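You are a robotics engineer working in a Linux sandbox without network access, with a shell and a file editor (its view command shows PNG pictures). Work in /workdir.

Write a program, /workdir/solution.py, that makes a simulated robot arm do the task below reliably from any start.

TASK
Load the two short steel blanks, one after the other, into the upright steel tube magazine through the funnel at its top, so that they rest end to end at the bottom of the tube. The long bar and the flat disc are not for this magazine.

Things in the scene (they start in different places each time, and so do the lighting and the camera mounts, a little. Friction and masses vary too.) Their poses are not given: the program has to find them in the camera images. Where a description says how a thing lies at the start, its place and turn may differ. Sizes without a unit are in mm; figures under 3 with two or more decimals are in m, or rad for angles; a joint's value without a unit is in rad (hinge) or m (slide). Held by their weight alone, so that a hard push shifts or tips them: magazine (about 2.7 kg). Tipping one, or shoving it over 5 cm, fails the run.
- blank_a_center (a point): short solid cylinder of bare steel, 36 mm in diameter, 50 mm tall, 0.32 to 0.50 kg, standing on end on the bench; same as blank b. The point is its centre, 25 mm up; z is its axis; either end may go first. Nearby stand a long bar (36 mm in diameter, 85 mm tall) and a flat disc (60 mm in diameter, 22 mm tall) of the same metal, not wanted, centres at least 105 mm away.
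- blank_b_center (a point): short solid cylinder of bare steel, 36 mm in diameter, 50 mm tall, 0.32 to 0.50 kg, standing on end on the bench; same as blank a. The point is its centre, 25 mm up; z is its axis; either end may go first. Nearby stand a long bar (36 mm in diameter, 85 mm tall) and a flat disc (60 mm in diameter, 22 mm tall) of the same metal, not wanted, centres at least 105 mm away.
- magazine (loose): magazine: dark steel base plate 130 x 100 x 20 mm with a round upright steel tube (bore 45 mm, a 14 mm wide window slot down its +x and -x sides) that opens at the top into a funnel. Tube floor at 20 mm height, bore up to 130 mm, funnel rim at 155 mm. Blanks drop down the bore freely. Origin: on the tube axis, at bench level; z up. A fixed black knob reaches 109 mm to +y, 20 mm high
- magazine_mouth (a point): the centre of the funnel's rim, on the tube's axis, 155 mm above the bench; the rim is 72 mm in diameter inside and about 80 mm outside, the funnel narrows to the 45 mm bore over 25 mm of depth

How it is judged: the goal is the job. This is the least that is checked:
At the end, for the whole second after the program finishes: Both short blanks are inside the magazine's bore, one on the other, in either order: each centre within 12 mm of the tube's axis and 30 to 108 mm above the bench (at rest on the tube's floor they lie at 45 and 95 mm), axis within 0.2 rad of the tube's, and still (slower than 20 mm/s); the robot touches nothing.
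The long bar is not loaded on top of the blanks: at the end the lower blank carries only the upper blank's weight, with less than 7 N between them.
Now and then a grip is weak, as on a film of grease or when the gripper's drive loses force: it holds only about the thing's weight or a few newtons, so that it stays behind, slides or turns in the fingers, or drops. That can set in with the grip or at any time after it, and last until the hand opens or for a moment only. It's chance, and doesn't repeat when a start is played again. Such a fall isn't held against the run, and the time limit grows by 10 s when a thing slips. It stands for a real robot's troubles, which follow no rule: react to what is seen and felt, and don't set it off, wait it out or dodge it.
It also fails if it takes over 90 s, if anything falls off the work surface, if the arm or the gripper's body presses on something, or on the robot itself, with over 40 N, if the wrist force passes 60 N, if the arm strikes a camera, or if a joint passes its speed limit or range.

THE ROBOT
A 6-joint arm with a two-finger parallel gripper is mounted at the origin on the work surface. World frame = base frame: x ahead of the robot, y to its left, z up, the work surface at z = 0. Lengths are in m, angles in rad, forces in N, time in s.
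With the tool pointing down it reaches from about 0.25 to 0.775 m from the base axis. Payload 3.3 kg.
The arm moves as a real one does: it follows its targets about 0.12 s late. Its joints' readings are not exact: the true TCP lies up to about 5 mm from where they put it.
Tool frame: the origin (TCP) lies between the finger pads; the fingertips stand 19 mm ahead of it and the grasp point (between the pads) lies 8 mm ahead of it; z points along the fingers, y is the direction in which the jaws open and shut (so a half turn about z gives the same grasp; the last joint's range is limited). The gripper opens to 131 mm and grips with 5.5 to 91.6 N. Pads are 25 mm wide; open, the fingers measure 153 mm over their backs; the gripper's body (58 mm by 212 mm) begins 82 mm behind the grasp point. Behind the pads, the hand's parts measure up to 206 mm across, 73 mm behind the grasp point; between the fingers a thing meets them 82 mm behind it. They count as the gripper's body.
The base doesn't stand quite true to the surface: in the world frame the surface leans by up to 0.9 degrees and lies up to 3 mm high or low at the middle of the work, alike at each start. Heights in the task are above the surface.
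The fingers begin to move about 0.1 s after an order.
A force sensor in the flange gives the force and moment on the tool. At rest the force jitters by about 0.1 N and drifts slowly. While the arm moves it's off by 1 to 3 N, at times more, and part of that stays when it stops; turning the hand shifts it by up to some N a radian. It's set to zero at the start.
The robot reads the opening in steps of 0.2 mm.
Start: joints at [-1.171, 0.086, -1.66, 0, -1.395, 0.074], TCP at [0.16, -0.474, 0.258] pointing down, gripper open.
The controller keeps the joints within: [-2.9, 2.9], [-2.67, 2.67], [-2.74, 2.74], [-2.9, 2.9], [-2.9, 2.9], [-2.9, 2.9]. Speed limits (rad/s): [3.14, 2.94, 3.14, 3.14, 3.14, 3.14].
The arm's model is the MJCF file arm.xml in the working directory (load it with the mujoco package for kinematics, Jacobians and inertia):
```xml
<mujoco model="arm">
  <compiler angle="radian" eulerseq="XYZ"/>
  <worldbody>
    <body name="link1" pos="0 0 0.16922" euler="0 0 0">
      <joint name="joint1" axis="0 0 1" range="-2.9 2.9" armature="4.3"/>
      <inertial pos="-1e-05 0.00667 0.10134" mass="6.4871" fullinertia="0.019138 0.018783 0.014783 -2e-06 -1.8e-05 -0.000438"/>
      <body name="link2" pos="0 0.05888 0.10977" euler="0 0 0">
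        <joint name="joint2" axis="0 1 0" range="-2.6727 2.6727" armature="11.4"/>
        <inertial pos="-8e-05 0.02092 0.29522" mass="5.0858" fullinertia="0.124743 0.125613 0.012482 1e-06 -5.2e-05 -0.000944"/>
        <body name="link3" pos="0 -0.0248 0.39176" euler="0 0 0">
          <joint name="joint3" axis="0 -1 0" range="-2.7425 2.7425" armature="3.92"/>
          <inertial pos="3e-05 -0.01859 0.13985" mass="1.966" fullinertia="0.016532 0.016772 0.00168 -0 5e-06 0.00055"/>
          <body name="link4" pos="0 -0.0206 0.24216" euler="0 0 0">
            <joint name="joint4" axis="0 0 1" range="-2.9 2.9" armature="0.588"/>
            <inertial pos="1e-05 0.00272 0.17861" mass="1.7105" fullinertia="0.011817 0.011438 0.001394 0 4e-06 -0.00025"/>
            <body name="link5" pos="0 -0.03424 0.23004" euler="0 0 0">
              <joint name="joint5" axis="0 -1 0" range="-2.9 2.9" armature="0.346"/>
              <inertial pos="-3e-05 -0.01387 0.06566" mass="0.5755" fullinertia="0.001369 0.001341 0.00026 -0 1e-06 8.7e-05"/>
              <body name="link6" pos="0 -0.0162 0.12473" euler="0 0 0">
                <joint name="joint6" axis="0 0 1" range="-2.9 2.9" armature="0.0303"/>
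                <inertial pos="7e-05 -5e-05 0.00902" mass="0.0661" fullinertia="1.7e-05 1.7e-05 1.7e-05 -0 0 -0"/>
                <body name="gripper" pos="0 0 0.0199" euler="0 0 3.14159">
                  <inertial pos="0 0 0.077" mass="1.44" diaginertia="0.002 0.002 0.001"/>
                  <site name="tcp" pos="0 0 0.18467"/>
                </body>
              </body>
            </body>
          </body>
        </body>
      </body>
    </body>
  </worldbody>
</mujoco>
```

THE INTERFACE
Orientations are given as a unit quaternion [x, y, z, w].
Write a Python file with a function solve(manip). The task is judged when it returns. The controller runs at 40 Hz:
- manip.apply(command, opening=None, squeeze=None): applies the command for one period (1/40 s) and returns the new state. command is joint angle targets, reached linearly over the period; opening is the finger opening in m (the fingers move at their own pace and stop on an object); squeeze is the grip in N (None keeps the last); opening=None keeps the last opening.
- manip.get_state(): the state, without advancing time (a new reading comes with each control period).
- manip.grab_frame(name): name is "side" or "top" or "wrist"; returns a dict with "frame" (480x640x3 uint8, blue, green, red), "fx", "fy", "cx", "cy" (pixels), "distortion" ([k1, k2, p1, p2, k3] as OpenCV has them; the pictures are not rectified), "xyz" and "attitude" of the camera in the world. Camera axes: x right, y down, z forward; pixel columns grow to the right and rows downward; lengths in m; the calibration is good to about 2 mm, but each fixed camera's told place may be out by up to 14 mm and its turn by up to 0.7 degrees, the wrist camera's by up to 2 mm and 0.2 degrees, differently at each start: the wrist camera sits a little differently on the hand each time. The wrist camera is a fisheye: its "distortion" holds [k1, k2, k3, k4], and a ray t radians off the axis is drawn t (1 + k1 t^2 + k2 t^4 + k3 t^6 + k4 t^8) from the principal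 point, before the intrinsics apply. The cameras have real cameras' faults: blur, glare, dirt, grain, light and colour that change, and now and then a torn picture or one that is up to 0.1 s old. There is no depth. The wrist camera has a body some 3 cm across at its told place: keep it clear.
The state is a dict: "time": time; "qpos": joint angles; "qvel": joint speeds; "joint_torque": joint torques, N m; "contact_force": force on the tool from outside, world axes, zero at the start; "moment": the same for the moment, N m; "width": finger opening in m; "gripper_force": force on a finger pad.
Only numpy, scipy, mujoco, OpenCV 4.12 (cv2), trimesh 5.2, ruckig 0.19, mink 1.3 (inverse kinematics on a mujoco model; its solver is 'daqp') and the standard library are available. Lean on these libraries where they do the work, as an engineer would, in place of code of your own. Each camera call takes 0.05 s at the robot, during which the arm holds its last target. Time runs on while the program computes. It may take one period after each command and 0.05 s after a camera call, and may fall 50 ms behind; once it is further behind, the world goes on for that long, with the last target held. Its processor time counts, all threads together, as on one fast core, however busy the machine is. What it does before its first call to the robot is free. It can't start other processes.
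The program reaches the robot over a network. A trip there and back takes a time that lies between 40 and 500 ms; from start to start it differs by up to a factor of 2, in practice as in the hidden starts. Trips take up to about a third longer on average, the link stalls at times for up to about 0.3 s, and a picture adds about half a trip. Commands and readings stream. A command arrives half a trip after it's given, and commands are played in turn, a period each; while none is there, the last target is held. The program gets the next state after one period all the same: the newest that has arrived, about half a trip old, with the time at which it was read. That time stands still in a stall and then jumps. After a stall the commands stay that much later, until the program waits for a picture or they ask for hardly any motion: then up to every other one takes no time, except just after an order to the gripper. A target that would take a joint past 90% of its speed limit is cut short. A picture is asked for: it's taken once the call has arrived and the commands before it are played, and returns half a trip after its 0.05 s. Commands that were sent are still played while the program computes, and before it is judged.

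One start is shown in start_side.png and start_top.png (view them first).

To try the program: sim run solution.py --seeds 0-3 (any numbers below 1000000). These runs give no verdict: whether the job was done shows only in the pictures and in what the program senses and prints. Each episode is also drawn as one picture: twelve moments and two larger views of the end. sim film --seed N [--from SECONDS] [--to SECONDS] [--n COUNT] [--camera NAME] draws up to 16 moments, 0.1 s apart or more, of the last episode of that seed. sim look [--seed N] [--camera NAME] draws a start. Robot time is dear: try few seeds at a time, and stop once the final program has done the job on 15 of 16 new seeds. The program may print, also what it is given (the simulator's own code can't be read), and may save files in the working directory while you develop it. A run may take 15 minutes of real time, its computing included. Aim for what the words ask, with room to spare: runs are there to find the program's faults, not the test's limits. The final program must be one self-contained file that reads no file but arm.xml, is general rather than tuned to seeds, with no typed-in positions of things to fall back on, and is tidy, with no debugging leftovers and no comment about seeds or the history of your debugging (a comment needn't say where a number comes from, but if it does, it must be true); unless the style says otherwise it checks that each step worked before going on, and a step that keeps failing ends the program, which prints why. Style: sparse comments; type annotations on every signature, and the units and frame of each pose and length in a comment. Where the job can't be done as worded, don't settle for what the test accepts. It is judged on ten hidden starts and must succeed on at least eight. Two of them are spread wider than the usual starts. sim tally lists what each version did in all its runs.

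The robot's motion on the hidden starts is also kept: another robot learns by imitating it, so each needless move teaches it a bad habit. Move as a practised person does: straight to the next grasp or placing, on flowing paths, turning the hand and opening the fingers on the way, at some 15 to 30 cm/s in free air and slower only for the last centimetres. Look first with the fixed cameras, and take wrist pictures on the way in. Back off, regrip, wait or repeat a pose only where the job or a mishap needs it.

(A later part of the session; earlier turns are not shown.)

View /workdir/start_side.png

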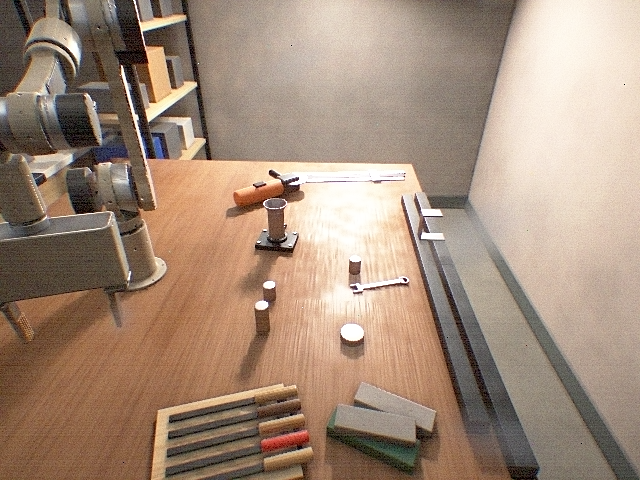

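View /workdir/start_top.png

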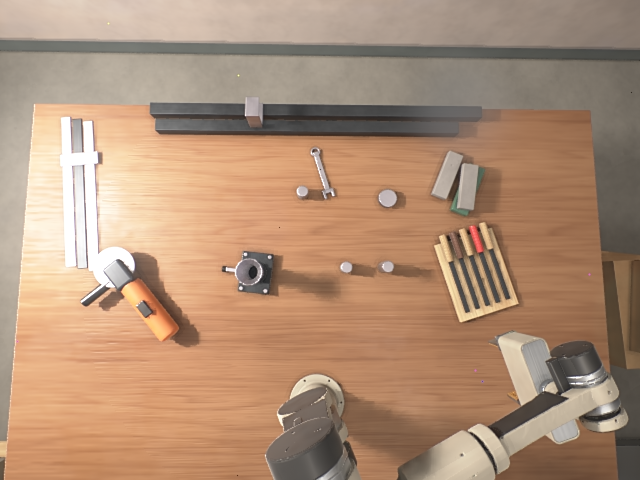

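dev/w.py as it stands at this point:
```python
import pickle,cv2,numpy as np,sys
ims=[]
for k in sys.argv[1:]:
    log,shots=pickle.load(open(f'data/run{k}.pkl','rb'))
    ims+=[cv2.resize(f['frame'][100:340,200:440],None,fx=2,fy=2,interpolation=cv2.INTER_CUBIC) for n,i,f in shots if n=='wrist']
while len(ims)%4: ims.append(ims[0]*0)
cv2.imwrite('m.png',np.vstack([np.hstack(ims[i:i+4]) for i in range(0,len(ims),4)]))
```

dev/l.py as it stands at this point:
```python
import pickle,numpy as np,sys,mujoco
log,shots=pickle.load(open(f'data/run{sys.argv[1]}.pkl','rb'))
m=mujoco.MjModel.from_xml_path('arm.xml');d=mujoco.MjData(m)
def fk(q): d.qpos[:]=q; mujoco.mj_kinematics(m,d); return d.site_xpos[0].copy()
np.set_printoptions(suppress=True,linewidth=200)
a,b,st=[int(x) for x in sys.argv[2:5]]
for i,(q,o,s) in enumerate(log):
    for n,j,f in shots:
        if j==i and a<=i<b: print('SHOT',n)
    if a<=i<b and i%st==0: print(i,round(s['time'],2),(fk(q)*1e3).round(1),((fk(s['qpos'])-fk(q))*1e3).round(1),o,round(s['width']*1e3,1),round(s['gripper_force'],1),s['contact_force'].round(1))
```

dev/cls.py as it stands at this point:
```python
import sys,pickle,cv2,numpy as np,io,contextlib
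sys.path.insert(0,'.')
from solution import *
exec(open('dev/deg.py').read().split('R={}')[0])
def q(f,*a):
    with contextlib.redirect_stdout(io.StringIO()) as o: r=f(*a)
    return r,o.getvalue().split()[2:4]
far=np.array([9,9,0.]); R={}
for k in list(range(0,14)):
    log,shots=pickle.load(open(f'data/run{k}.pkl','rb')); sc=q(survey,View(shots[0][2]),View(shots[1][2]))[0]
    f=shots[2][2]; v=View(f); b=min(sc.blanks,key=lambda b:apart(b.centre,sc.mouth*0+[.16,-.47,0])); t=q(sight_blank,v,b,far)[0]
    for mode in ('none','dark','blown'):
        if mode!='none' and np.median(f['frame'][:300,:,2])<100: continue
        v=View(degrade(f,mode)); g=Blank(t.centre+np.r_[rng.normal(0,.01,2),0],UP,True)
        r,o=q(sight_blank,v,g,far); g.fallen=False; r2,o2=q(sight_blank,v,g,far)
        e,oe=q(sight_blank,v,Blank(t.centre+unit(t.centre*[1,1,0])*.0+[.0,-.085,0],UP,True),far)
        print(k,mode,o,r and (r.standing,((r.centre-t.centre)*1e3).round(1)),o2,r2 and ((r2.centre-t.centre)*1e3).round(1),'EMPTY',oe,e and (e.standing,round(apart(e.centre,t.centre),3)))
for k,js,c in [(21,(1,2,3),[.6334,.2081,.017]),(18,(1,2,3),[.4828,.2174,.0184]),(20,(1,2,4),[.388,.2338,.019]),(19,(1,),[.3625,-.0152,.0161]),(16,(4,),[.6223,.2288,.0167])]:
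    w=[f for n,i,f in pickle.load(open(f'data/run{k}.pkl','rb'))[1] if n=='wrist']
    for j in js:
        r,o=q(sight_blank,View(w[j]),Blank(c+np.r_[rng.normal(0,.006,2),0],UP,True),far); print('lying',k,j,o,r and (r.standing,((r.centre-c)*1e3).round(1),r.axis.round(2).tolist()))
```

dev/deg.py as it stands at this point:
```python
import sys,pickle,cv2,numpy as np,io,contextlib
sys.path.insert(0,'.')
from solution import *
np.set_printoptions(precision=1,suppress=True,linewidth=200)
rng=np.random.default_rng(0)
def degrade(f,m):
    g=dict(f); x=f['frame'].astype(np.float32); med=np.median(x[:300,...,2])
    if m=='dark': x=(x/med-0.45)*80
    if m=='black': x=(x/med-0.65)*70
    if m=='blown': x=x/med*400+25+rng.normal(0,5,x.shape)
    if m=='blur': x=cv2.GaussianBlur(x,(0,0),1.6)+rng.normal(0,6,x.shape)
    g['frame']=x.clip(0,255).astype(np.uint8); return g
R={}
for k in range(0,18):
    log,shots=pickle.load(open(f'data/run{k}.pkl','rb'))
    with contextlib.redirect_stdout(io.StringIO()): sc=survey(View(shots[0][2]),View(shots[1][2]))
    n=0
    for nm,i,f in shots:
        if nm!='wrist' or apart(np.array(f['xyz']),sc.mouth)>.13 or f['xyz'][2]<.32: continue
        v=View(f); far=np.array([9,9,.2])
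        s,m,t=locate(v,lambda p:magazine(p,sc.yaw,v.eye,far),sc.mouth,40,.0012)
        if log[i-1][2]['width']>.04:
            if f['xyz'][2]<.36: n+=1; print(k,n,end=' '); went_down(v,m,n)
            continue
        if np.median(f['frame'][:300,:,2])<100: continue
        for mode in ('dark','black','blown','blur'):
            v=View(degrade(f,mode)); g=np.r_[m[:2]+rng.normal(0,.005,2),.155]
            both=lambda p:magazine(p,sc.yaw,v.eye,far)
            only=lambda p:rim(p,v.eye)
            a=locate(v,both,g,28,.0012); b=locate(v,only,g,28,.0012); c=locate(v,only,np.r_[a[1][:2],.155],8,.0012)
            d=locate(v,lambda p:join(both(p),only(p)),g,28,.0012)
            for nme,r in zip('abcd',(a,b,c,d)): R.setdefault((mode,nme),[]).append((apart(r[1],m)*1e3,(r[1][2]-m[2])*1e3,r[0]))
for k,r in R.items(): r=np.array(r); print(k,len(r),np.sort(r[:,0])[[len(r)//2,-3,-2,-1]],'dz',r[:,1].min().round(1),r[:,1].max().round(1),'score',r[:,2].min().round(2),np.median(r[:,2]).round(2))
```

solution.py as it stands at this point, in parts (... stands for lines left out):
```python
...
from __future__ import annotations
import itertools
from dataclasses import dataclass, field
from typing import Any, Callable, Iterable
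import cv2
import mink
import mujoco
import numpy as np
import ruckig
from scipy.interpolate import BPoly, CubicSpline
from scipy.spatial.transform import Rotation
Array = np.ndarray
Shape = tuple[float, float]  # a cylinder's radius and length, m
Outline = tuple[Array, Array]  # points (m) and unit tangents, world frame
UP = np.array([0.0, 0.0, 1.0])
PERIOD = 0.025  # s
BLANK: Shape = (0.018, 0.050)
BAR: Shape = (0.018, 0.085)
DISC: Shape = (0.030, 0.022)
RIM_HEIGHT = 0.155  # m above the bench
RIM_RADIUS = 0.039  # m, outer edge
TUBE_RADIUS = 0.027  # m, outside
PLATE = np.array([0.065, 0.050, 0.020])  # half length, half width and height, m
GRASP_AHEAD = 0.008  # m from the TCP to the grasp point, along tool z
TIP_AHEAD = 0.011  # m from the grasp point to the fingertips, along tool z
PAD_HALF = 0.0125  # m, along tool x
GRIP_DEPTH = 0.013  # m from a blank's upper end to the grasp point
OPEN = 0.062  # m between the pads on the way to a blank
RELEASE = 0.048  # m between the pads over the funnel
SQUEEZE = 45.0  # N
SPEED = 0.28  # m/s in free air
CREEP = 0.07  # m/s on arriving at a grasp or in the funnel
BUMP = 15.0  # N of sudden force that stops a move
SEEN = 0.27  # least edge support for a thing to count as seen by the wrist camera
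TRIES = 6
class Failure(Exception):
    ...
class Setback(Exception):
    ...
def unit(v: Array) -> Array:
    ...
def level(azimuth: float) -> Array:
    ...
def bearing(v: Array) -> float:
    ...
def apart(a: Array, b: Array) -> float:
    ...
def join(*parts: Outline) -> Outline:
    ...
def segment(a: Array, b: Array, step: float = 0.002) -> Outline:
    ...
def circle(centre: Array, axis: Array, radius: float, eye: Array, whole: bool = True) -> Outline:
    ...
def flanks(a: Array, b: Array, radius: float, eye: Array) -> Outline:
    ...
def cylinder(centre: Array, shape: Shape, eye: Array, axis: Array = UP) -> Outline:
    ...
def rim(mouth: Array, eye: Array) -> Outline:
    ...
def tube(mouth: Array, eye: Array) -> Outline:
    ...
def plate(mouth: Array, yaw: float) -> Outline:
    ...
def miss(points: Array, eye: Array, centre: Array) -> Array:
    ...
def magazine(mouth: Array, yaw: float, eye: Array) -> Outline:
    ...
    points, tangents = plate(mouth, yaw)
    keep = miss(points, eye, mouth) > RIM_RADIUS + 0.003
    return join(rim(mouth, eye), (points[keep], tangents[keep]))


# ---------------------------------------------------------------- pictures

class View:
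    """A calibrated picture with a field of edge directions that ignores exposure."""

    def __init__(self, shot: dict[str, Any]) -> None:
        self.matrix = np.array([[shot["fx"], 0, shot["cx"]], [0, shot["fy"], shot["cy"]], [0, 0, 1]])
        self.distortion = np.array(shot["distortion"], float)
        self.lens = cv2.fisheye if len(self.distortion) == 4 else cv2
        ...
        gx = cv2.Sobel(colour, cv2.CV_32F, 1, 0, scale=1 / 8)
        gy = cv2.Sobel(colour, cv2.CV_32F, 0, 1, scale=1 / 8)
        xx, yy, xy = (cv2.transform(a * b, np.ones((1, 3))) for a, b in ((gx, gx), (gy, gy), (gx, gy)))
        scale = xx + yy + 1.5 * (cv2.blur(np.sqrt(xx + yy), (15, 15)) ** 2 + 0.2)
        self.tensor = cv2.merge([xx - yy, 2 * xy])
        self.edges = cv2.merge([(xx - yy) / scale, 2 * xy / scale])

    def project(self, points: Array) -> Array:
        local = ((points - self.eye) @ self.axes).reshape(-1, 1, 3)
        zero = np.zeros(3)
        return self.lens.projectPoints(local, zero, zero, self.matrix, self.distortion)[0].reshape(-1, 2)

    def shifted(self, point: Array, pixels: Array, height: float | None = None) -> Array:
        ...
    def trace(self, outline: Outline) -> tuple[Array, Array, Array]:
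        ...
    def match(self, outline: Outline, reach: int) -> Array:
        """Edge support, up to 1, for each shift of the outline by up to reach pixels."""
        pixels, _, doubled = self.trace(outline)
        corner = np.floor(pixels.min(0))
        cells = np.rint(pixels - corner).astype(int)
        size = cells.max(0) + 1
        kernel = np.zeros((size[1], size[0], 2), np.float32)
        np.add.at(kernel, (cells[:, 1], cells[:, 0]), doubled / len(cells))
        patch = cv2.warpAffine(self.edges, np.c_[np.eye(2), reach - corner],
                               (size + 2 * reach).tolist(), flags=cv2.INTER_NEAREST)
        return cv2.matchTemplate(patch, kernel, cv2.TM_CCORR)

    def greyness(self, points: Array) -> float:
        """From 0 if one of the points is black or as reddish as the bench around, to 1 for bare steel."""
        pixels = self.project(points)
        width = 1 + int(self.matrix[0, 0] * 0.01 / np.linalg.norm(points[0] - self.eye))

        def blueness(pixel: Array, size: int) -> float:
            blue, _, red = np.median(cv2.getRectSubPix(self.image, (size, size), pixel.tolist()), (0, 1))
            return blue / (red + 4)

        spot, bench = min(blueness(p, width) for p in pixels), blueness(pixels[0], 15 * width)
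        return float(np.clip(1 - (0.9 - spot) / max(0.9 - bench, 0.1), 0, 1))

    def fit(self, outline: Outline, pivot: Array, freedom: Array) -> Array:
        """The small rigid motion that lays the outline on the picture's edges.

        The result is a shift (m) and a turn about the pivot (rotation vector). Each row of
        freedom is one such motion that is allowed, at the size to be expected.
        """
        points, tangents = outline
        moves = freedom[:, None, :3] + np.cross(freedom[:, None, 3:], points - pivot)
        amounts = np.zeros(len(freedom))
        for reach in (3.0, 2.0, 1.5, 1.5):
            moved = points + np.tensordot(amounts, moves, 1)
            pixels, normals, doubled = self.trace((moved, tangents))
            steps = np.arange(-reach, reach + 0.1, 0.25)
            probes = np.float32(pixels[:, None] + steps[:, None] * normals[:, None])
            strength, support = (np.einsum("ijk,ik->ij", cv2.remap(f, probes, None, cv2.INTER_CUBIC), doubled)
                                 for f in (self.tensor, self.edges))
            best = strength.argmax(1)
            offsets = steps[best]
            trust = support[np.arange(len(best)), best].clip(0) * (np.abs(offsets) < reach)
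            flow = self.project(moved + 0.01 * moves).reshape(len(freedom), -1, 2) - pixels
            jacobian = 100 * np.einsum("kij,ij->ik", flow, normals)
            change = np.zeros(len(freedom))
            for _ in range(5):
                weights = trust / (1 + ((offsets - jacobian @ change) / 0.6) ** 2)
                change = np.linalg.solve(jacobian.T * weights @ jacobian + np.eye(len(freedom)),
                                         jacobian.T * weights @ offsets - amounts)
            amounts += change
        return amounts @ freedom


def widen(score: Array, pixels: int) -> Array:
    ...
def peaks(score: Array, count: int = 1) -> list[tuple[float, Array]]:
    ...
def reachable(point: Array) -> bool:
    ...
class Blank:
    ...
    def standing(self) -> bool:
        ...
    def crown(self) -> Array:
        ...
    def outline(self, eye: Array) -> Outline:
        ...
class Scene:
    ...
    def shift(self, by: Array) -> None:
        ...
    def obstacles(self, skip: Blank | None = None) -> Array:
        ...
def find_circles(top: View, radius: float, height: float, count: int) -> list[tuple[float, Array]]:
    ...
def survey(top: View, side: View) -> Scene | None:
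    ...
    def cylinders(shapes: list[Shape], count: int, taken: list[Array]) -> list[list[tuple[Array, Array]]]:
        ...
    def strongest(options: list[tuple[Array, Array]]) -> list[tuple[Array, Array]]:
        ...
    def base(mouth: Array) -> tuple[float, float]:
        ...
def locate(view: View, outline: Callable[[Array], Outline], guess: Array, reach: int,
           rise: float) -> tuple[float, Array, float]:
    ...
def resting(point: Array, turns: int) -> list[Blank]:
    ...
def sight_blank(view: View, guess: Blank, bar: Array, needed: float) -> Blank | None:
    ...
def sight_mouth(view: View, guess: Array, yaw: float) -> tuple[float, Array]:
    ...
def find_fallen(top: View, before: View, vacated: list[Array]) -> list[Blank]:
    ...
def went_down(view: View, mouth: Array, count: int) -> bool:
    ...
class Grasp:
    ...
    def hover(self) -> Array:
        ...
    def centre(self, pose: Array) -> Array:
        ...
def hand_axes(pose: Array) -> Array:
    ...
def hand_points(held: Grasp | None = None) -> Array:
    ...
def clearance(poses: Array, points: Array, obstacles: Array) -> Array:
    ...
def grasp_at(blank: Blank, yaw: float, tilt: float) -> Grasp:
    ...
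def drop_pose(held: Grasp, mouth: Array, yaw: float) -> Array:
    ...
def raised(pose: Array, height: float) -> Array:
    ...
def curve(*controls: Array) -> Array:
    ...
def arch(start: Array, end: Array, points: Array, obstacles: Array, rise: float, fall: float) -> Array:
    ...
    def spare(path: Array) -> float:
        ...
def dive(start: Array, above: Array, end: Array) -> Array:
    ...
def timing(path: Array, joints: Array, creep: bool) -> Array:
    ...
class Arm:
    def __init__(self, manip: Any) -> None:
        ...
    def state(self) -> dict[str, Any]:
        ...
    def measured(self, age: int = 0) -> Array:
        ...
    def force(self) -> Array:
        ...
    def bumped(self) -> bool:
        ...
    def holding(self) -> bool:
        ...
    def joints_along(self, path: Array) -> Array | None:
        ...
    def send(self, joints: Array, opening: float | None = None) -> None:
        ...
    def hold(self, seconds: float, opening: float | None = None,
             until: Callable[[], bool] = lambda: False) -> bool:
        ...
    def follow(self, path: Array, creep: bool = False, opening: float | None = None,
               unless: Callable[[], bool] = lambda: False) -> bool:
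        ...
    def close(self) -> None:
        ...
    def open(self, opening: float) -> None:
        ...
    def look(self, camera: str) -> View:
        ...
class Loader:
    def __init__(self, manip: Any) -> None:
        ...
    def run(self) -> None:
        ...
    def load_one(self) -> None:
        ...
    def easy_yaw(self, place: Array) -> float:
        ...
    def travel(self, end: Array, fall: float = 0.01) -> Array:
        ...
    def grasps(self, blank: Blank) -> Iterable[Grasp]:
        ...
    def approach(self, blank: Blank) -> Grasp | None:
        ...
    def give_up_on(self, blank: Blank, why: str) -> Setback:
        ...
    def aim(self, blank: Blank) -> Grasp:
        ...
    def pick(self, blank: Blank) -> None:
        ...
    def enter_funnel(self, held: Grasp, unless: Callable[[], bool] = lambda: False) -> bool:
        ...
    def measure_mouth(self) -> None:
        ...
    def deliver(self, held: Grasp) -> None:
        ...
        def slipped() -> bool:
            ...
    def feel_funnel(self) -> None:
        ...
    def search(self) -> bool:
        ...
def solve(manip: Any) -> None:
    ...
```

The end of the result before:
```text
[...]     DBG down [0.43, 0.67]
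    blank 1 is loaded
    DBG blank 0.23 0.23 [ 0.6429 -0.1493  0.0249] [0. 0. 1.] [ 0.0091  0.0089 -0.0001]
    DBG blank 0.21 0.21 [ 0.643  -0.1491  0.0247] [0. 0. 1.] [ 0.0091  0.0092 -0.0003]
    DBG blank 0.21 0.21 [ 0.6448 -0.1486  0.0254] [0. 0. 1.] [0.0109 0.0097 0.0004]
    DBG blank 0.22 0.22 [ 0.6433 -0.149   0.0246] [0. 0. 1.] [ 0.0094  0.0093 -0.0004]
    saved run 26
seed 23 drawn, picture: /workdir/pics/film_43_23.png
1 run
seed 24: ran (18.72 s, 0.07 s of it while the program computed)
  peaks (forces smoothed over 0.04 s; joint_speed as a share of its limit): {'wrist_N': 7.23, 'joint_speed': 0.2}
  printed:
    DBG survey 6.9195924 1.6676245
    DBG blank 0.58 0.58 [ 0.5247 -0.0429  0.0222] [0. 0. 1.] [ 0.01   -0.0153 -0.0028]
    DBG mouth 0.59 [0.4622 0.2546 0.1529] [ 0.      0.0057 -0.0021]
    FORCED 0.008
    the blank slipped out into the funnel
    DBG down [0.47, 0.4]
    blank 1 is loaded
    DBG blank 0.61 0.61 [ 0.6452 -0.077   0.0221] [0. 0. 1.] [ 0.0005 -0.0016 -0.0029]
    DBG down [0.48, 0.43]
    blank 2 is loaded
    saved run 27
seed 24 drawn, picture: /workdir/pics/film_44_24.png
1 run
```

```bash
cd /workdir; python dev/w.py 26; cp m.png m2.png; python dev/w.py 25; python - <<'E'
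import cv2; m=cv2.imread('m.png'); cv2.imwrite('m.png',m[:960])
E
python dev/l.py 26 0 3000 1 | tail -32
```

View /workdir/m2.png

View /workdir/m.png

```text
850 25.1 [ 635.6 -156.6  129.4] [-1.7 -1.4  0.7] None 61.9 0.0 [-9.3  3.5  0. ]
851 25.12 [ 636.2 -155.9  128.8] [-2.3 -2.1  1.2] None 61.9 0.0 [-9.2  3.4 -0. ]
852 25.15 [ 637.  -155.2  127.8] [-3.1 -2.8  2.2] None 61.9 0.0 [-9.2  3.3 -0. ]
853 25.18 [ 637.9 -154.3  126.3] [-3.9 -3.7  3.7] None 61.9 0.0 [-9.3  3.4  0.2]
854 25.19 [ 638.7 -153.5  124.2] [-4.7 -4.5  5.8] None 61.9 0.0 [-8.8  3.3 -0. ]
855 25.21 [ 639.6 -152.7  121.6] [-5.5 -5.4  8.4] None 61.9 0.0 [-8.9  3.3 -0.4]
856 25.25 [ 640.3 -151.9  118.3] [-6.  -6.2 11.7] None 61.9 0.0 [-9.1  2.7 -0.6]
857 25.27 [ 641.  -151.2  114.5] [-6.6 -6.9 15.5] None 61.9 0.0 [-9.1  2.8 -0.3]
858 25.3 [ 641.7 -150.6  110.1] [-6.8 -7.6 19.7] None 61.9 0.0 [-9.3  3.3  0.1]
859 25.32 [ 642.2 -150.1  105.2] [-7.1 -8.1 24.4] None 61.9 0.0 [-9.8  3.2  0.7]
860 25.34 [ 642.6 -149.7   99.9] [-7.  -8.6 29.3] None 61.9 0.0 [-9.9  2.3  0.8]
861 25.38 [ 642.9 -149.4   94.3] [-6.4 -8.6 33.9] None 61.9 0.0 [-9.4  3.5  0.4]
862 25.4 [ 643.1 -149.2   89. ] [-5.6 -8.4 38. ] None 61.9 0.0 [-10.4   2.5   1.5]
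863 25.42 [ 643.2 -149.1   84.1] [-5.1 -8.1 41.9] None 61.9 0.0 [-10.1   3.2   1.3]
864 25.43 [ 643.2 -149.    79.6] [-4.4 -7.6 45. ] None 61.9 0.0 [-10.1   3.5   1.5]
865 25.48 [ 643.3 -149.    75.5] [-2.5 -6.3 44.8] None 61.9 0.0 [-10.    4.    0.8]
866 25.49 [ 643.3 -149.    71.8] [-1.6 -5.8 46.5] None 61.9 0.0 [-10.1   3.4   1.8]
867 25.52 [ 643.3 -149.    68.5] [ 0.4 -4.8 45.1] None 61.9 0.0 [-9.   2.8  1.1]
868 25.55 [ 643.3 -149.    65.7] [ 1.6 -4.1 43.7] None 61.9 0.0 [-8.8  3.2  1.2]
869 25.57 [ 643.3 -149.    63.3] [ 2.5 -3.5 41.3] None 61.9 0.0 [-9.2  3.3  0.4]
870 25.6 [ 643.3 -149.    61.4] [ 2.9 -2.9 38. ] None 61.9 0.0 [-8.9  3.9 -0.5]
871 25.62 [ 643.3 -149.    59.8] [ 3.  -2.5 34.2] None 61.9 0.0 [-9.4  3.2 -2.1]
872 25.65 [ 643.3 -149.    58.2] [ 2.8 -2.1 30.5] None 61.9 0.0 [-9.   3.4 -0.5]
873 25.68 [ 643.3 -149.    56.4] [ 2.5 -1.9 27.1] None 61.9 0.0 [-9.6  3.6 -1. ]
874 25.7 [ 643.3 -149.    54.7] [ 2.1 -1.7 24.1] None 61.9 0.0 [-10.1   3.8  -0.1]
875 25.72 [ 643.3 -149.    53. ] [ 1.8 -1.6 22.7] None 61.9 0.0 [-10.6   4.2  -0.6]
876 25.75 [ 643.3 -149.    51.5] [ 1.2 -1.4 19. ] None 61.9 0.0 [-10.6   3.3  -1.5]
877 25.76 [ 643.3 -149.    50.1] [ 1.1 -1.3 19.2] None 61.9 0.0 [-10.5   2.4  -0.4]
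878 25.79 [ 643.3 -149.    48.9] [ 0.6 -1.1 16.3] None 61.9 0.0 [-10.3   3.1  -1. ]
879 25.82 [ 643.3 -149.    47.8] [ 0.3 -1.  14.1] None 61.9 12.8 [-9.3  3.3 14.9]
880 25.85 [ 643.3 -149.    46.9] [ 0.6 -1.3 14.7] None 61.9 34.4 [-15.3   0.7  68.1]
881 25.87 [ 643.3 -149.    46.2] [ 0.8 -1.5 15.4] None 61.9 30.7 [-15.2   2.2  60.4]
```

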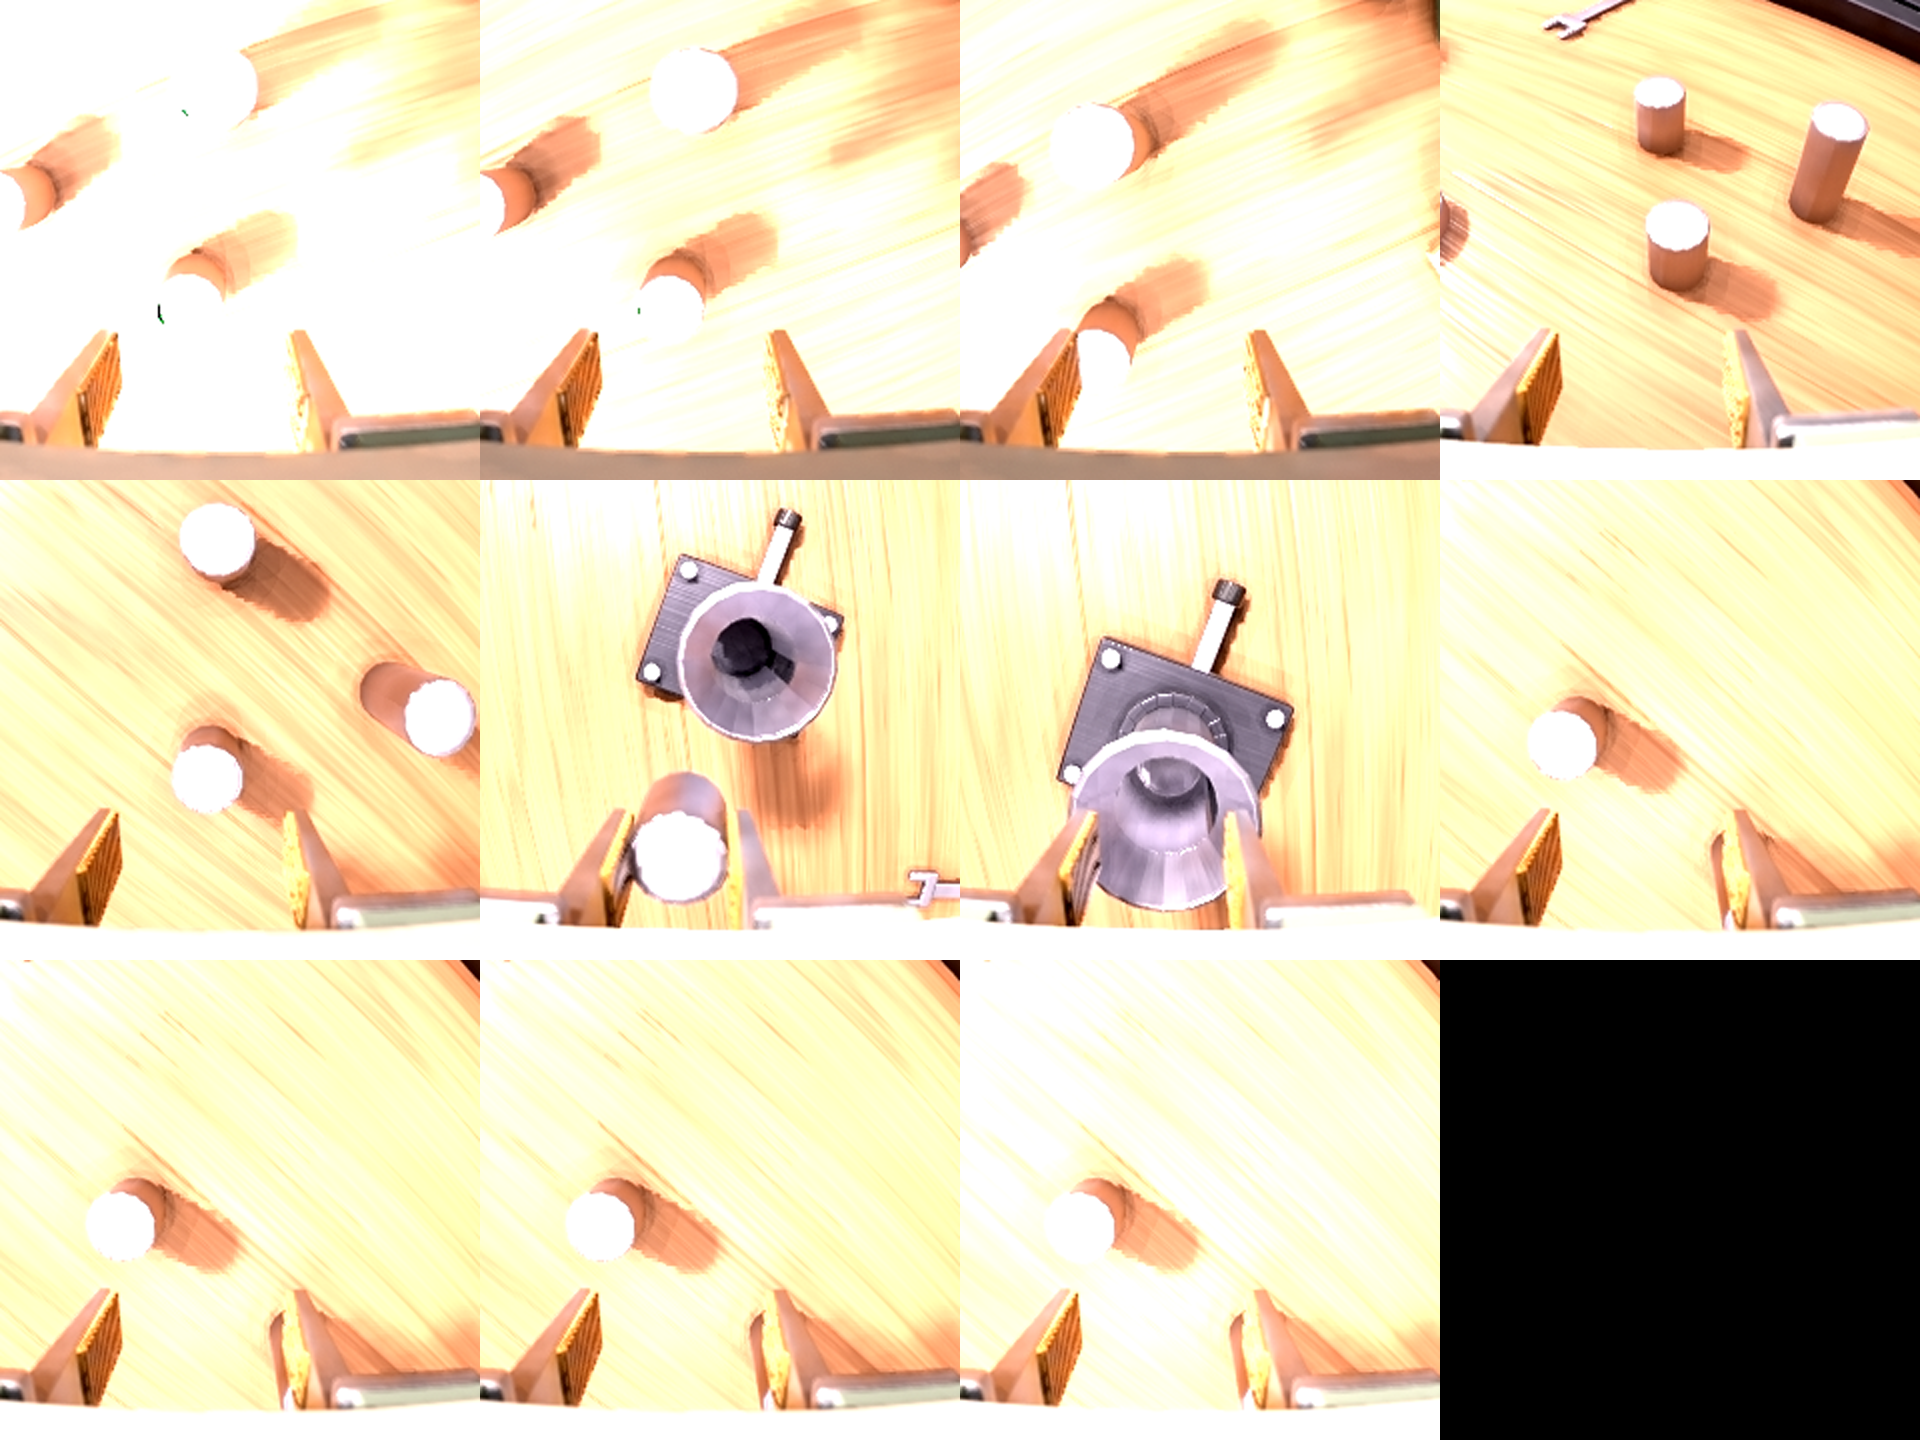

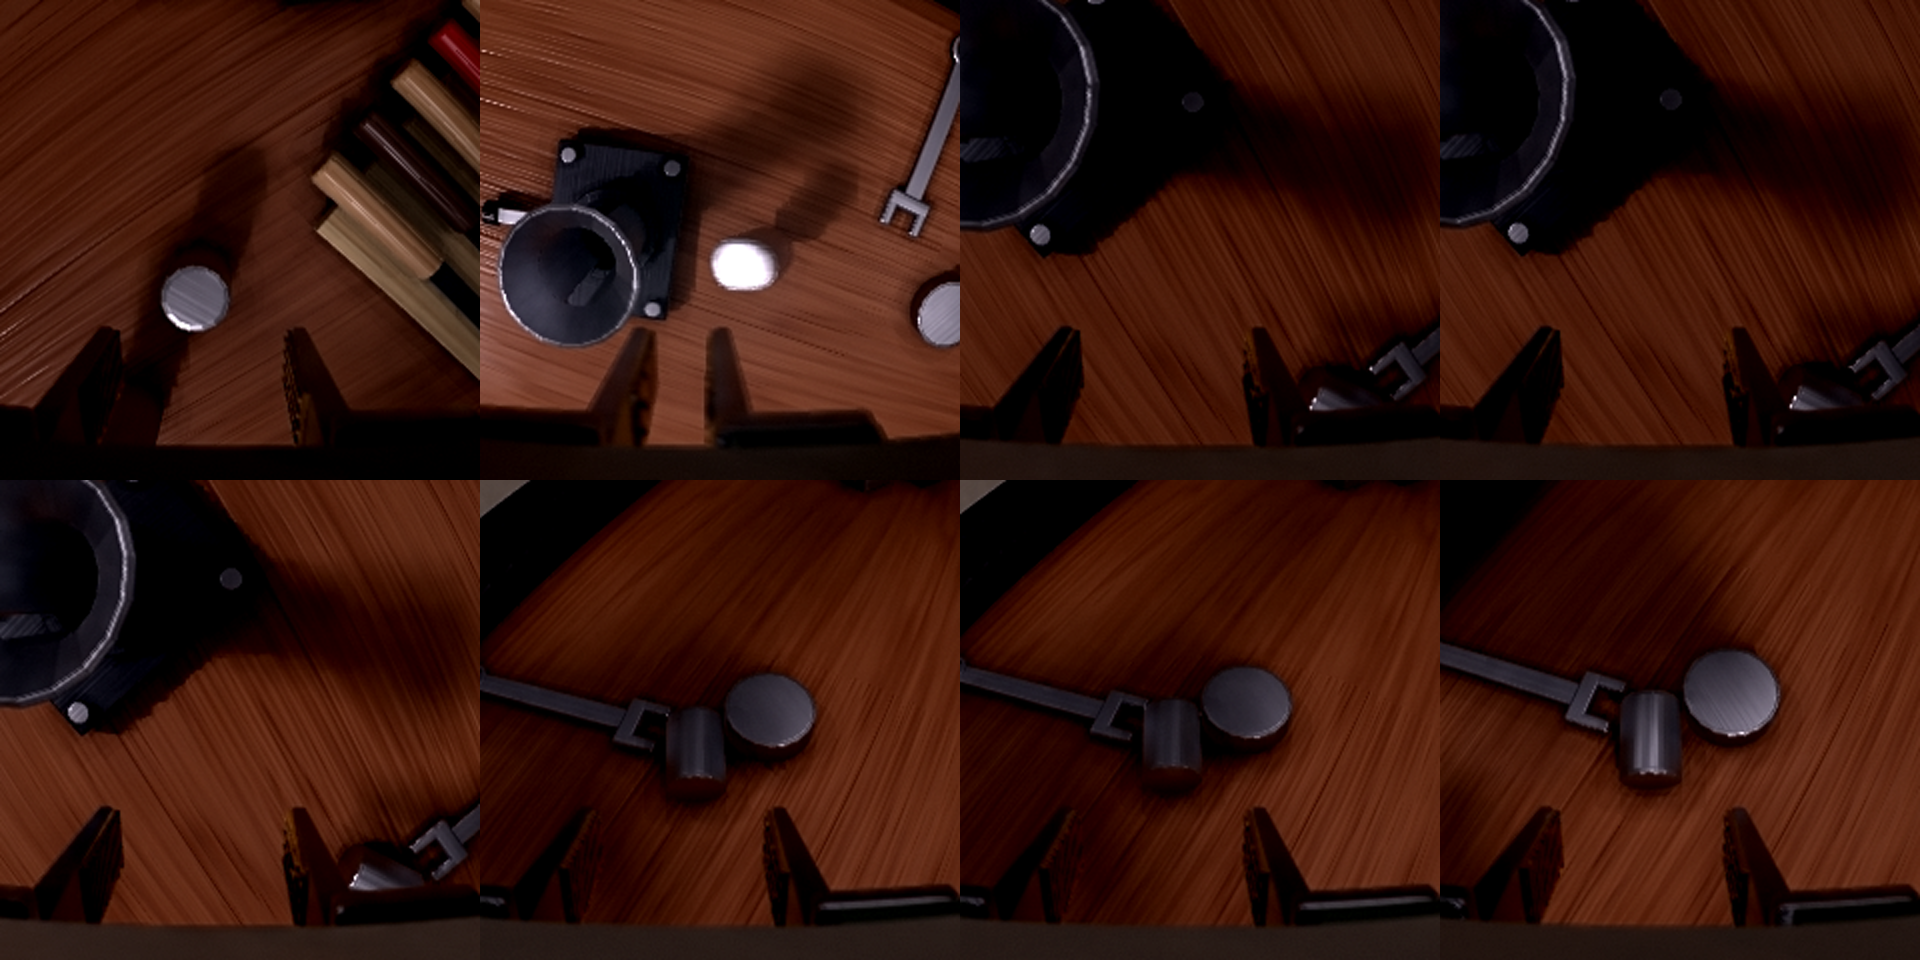

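```bash
cd /workdir; python - <<'E'
s=open('solution.py').read()
def rep(a,b):
    global s
    assert s.count(a)==1,(s.count(a),a)
    s=s.replace(a,b)
def between(a,b,new):
    global s
    i=s.index(a); j=s.index(b,i); s=s[:i]+new+s[j:]
between("class View:","    def project(",'''def gradient(image: Array) -> tuple[Array, Array]:
    return cv2.Sobel(image, cv2.CV_32F, 1, 0, scale=1 / 8), cv2.Sobel(image, cv2.CV_32F, 0, 1, scale=1 / 8)


def correlate(vectors: Array, pixels: Array, expected: Array, reach: int) -> Array:
    """Mean agreement of a vector field with the vectors expected at the pixels, for each shift up to reach."""
    corner = np.floor(pixels.min(0))
    cells = np.rint(pixels - corner).astype(int)
    size = cells.max(0) + 1
    kernel = np.zeros((size[1], size[0], 2), np.float32)
    np.add.at(kernel, (cells[:, 1], cells[:, 0]), expected / len(cells))
    patch = cv2.warpAffine(vectors, np.c_[np.eye(2), reach - corner], (size + 2 * reach).tolist(),
                           flags=cv2.INTER_NEAREST)
    return cv2.matchTemplate(patch, kernel, cv2.TM_CCORR)


class View:
    """A calibrated picture, with edge directions scaled by the local contrast so that exposure matters little."""

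    def __init__(self, shot: dict[str, Any]) -> None:
        self.matrix = np.array([[shot["fx"], 0, shot["cx"]], [0, shot["fy"], shot["cy"]], [0, 0, 1]])
        self.distortion = np.array(shot["distortion"], float)
        self.lens = cv2.fisheye if len(self.distortion) == 4 else cv2
        self.eye = np.array(shot["xyz"], float)  # m
        self.axes = Rotation.from_quat(shot["attitude"]).as_matrix()
        image = cv2.GaussianBlur(np.float32(shot["frame"]), (0, 0), 0.8)
        gx, gy = gradient(cv2.transform(image, np.float32([[0.3, 0.4, 0.3], [0.9, 0, -0.9], [-0.3, 0.6, -0.3]])))
        xx, yy, xy = (cv2.transform(a * b, np.ones((1, 3))) for a, b in ((gx, gx), (gy, gy), (gx, gy)))
        scale = xx + yy + 1.5 * (cv2.blur(np.sqrt(xx + yy), (15, 15)) ** 2 + 0.2)
        self.tensor = cv2.merge([xx - yy, 2 * xy])
        self.edges = cv2.merge([(xx - yy) / scale, 2 * xy / scale])
        self.blueness = (image[..., 0] / (image[..., 2] + 4)).clip(max=1.2)
        gx, gy = gradient(self.blueness)
        scale = cv2.magnitude(gx, gy) + cv2.blur(cv2.magnitude(gx, gy), (15, 15)) + 0.005
        self.towards_grey = cv2.merge([gx / scale, gy / scale])

''')
between("        pixels, _, doubled = self.trace(outline)","    def fit(self",'''        pixels, _, doubled = self.trace(outline)
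        return correlate(self.edges, pixels, doubled, reach)

    def match_face(self, centre: Array, reach: int) -> Array:
        """Like match, for the top of a standing blank being greyer than what borders it, unlike a shadow."""
        pixels = self.project(circle(centre + UP * BLANK[1] / 2, UP, BLANK[0] - 0.0005, self.eye)[0])
        return correlate(self.towards_grey, pixels, unit(pixels.mean(0) - pixels), reach)

    def greyness(self, points: Array) -> float:
        """From 0 if one of the points is black or as reddish as the bench around, to 1 for bare steel."""
        pixels = self.project(points).tolist()
        width = 1 + int(self.matrix[0, 0] * 0.01 / np.linalg.norm(points[0] - self.eye))
        spot = min(np.median(cv2.getRectSubPix(self.blueness, (width, width), p)) for p in pixels)
        bench = np.median(cv2.getRectSubPix(self.blueness, (15 * width, 15 * width), pixels[0]))
        return float(np.clip(1 - (0.9 - spot) / max(0.9 - bench, 0.1), 0, 1))

''')
open('solution.py','w').write(s)
E
cat > dev/face.py <<'E'
import sys,pickle,cv2,numpy as np,io,contextlib
sys.path.insert(0,'.')
from solution import *
exec(open('dev/deg.py').read().split('R={}')[0])
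np.set_printoptions(precision=2)
rows=[]
for k in range(28):
    log,shots=pickle.load(open(f'data/run{k}.pkl','rb'))
    with contextlib.redirect_stdout(io.StringIO()): sc=survey(View(shots[0][2]),View(shots[1][2]))
    for f in [shots[2][2]]+([shots[3][2]] if k==26 else []):
      b=min(sc.blanks,key=lambda b:apart(b.centre,np.array([.16,-.47]))); t=None
      for mode in ('none','dark','black','blown'):
        if mode!='none' and (np.median(f['frame'][:300,:,2])<100 or k==26): continue
        v=View(degrade(f,mode)); e=v.match(b.outline(v.eye),38); c=v.match_face(b.centre,38)
        P=peaks((e+c)/2,3)
        if t is None: t=P[0][1]
        ok=np.abs(P[0][1]-t).max()<4
        print(k,mode,'OK ' if ok else 'BAD',[(round(s,2),d.tolist()) for s,d in P[:2]],round(float(e[P[0][1][1]+38,P[0][1][0]+38]),2),round(v.greyness(Blank(v.shifted(b.centre,P[0][1])).crown),1))
E
python dev/face.py
```

```text
0 none OK  [(0.53, [17, -9]), (0.1, [21, 34])] 0.35 1.0
1 none OK  [(0.56, [4, 6]), (0.2, [-28, 32])] 0.5 1.0
1 dark OK  [(0.57, [4, 5]), (0.21, [-28, 32])] 0.48 1.0
1 black OK  [(0.57, [4, 6]), (0.22, [-29, 32])] 0.49 0.9
1 blown BAD [(0.09, [-31, 31]), (0.03, [-15, -34])] 0.06 1.0
2 none OK  [(0.55, [-7, 8]), (0.19, [-10, 21])] 0.39 1.0
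2 dark OK  [(0.52, [-7, 8]), (0.18, [-11, 22])] 0.37 1.0
2 black OK  [(0.46, [-7, 8]), (0.16, [-10, 21])] 0.33 1.0
2 blown OK  [(0.51, [-8, 8]), (0.19, [22, 38])] 0.37 1.0
3 none OK  [(0.55, [7, 12]), (0.14, [-38, 0])] 0.43 0.9
3 dark OK  [(0.49, [6, 13]), (0.15, [-26, 31])] 0.43 0.7
3 black OK  [(0.41, [7, 10]), (0.1, [22, 8])] 0.37 0.5
3 blown OK  [(0.44, [6, 12]), (0.18, [10, -35])] 0.33 1.0
4 none OK  [(0.57, [2, -3]), (0.21, [26, 23])] 0.44 0.9
5 none OK  [(0.6, [5, -8]), (0.24, [21, 30])] 0.53 1.0
5 dark OK  [(0.57, [4, -8]), (0.25, [21, 30])] 0.48 1.0
5 black OK  [(0.51, [4, -9]), (0.1, [20, 30])] 0.38 1.0
5 blown OK  [(0.5, [5, -7]), (0.22, [20, 30])] 0.47 1.0
6 none OK  [(0.61, [10, 13]), (0.24, [8, 25])] 0.52 1.0
6 dark OK  [(0.61, [10, 13]), (0.24, [8, 25])] 0.51 1.0
6 black OK  [(0.61, [10, 13]), (0.24, [8, 25])] 0.5 0.9
6 blown OK  [(0.18, [9, 13]), (0.12, [9, 5])] 0.2 1.0
7 none OK  [(0.54, [-5, 1]), (0.21, [35, -5])] 0.45 1.0
7 dark OK  [(0.55, [-5, 1]), (0.21, [34, -4])] 0.45 1.0
7 black OK  [(0.55, [-5, 1]), (0.21, [35, -5])] 0.44 0.9
7 blown BAD [(0.08, [30, 38]), (0.06, [-26, 32])] 0.1 1.0
8 none OK  [(0.64, [-7, 7]), (0.1, [25, 27])] 0.54 1.0
8 dark OK  [(0.63, [-7, 7]), (0.09, [-35, -25])] 0.5 1.0
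8 black OK  [(0.61, [-6, 7]), (0.18, [-8, 19])] 0.49 1.0
8 blown OK  [(0.38, [-7, 7]), (0.15, [38, -4])] 0.29 1.0
9 none OK  [(0.59, [-1, 1]), (0.18, [23, 35])] 0.44 1.0
9 dark OK  [(0.59, [-1, 1]), (0.2, [24, 34])] 0.41 1.0
9 black OK  [(0.58, [-1, 1]), (0.16, [23, 28])] 0.37 1.0
9 blown OK  [(0.42, [0, 1]), (0.19, [23, 37])] 0.32 1.0
10 none OK  [(0.62, [2, -2]), (0.17, [22, 38])] 0.52 1.0
10 dark OK  [(0.61, [2, -1]), (0.17, [-33, 10])] 0.51 1.0
10 black OK  [(0.59, [2, -2]), (0.12, [22, 38])] 0.44 1.0
10 blown OK  [(0.27, [2, -1]), (0.12, [22, 32])] 0.25 1.0
11 none OK  [(0.54, [11, -1]), (0.09, [-22, -37])] 0.34 1.0
12 none OK  [(0.63, [-9, -8]), (0.13, [-25, 32])] 0.52 1.0
12 dark OK  [(0.64, [-9, -7]), (0.12, [-32, 4])] 0.53 1.0
12 black OK  [(0.61, [-9, -8]), (0.08, [-25, 32])] 0.45 1.0
12 blown OK  [(0.54, [-9, -7]), (0.16, [-32, 4])] 0.44 1.0
13 none OK  [(0.63, [16, 8]), (0.18, [-29, 4])] 0.55 1.0
13 dark OK  [(0.63, [16, 8]), (0.19, [-30, 5])] 0.53 1.0
13 black OK  [(0.59, [16, 7]), (0.16, [14, 20])] 0.47 1.0
13 blown OK  [(0.4, [16, 8]), (0.2, [-29, 4])] 0.35 1.0
14 none OK  [(0.64, [12, -2]), (0.18, [10, 10])] 0.56 1.0
14 dark OK  [(0.61, [12, -2]), (0.18, [9, 10])] 0.51 1.0
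14 black OK  [(0.52, [12, -3]), (0.17, [9, 10])] 0.38 0.9
14 blown OK  [(0.56, [12, -2]), (0.19, [-25, 26])] 0.5 1.0
15 none OK  [(0.61, [7, -15]), (0.17, [25, 36])] 0.49 0.6
16 none OK  [(0.6, [-14, 0]), (0.22, [19, 33])] 0.49 1.0
16 dark OK  [(0.58, [-14, 0]), (0.23, [19, 33])] 0.43 1.0
16 black OK  [(0.52, [-14, 0]), (0.21, [19, 34])] 0.36 1.0
16 blown OK  [(0.4, [-14, 1]), (0.18, [24, 25])] 0.35 1.0
17 none OK  [(0.66, [4, 5]), (0.23, [-29, 31])] 0.61 1.0
17 dark OK  [(0.65, [4, 5]), (0.24, [-29, 31])] 0.57 1.0
17 black OK  [(0.62, [4, 4]), (0.17, [2, 17])] 0.46 1.0
17 blown OK  [(0.5, [3, 5]), (0.23, [-28, 31])] 0.52 1.0
18 none OK  [(0.44, [12, 13]), (0.22, [-24, 31])] 0.34 1.0
19 none OK  [(0.48, [14, 6]), (0.17, [-25, 12])] 0.39 0.8
20 none OK  [(0.55, [-12, 11]), (0.17, [-26, 26])] 0.38 1.0
21 none OK  [(0.53, [9, 3]), (0.22, [-25, 22])] 0.44 0.9
22 none OK  [(0.43, [12, 11]), (0.15, [-34, -18])] 0.38 0.9
23 none OK  [(0.54, [9, 3]), (0.22, [-25, 22])] 0.44 0.9
24 none OK  [(0.55, [-12, 11]), (0.16, [-25, 25])] 0.38 1.0
25 none OK  [(0.58, [-6, -2]), (0.17, [-8, 11])] 0.4 1.0
26 none OK  [(0.23, [-8, 3]), (0.12, [33, 3])] 0.24 1.0
26 none OK  [(0.42, [-10, 4]), (0.17, [-27, 28])] 0.35 1.0
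27 none OK  [(0.61, [15, -11]), (0.23, [14, -1])] 0.57 1.0
27 dark OK  [(0.63, [15, -11]), (0.24, [14, -1])] 0.57 1.0
27 black OK  [(0.63, [15, -11]), (0.24, [14, -1])] 0.56 0.9
27 blown OK  [(0.17, [16, -12]), (0.11, [19, 26])] 0.17 1.0
```

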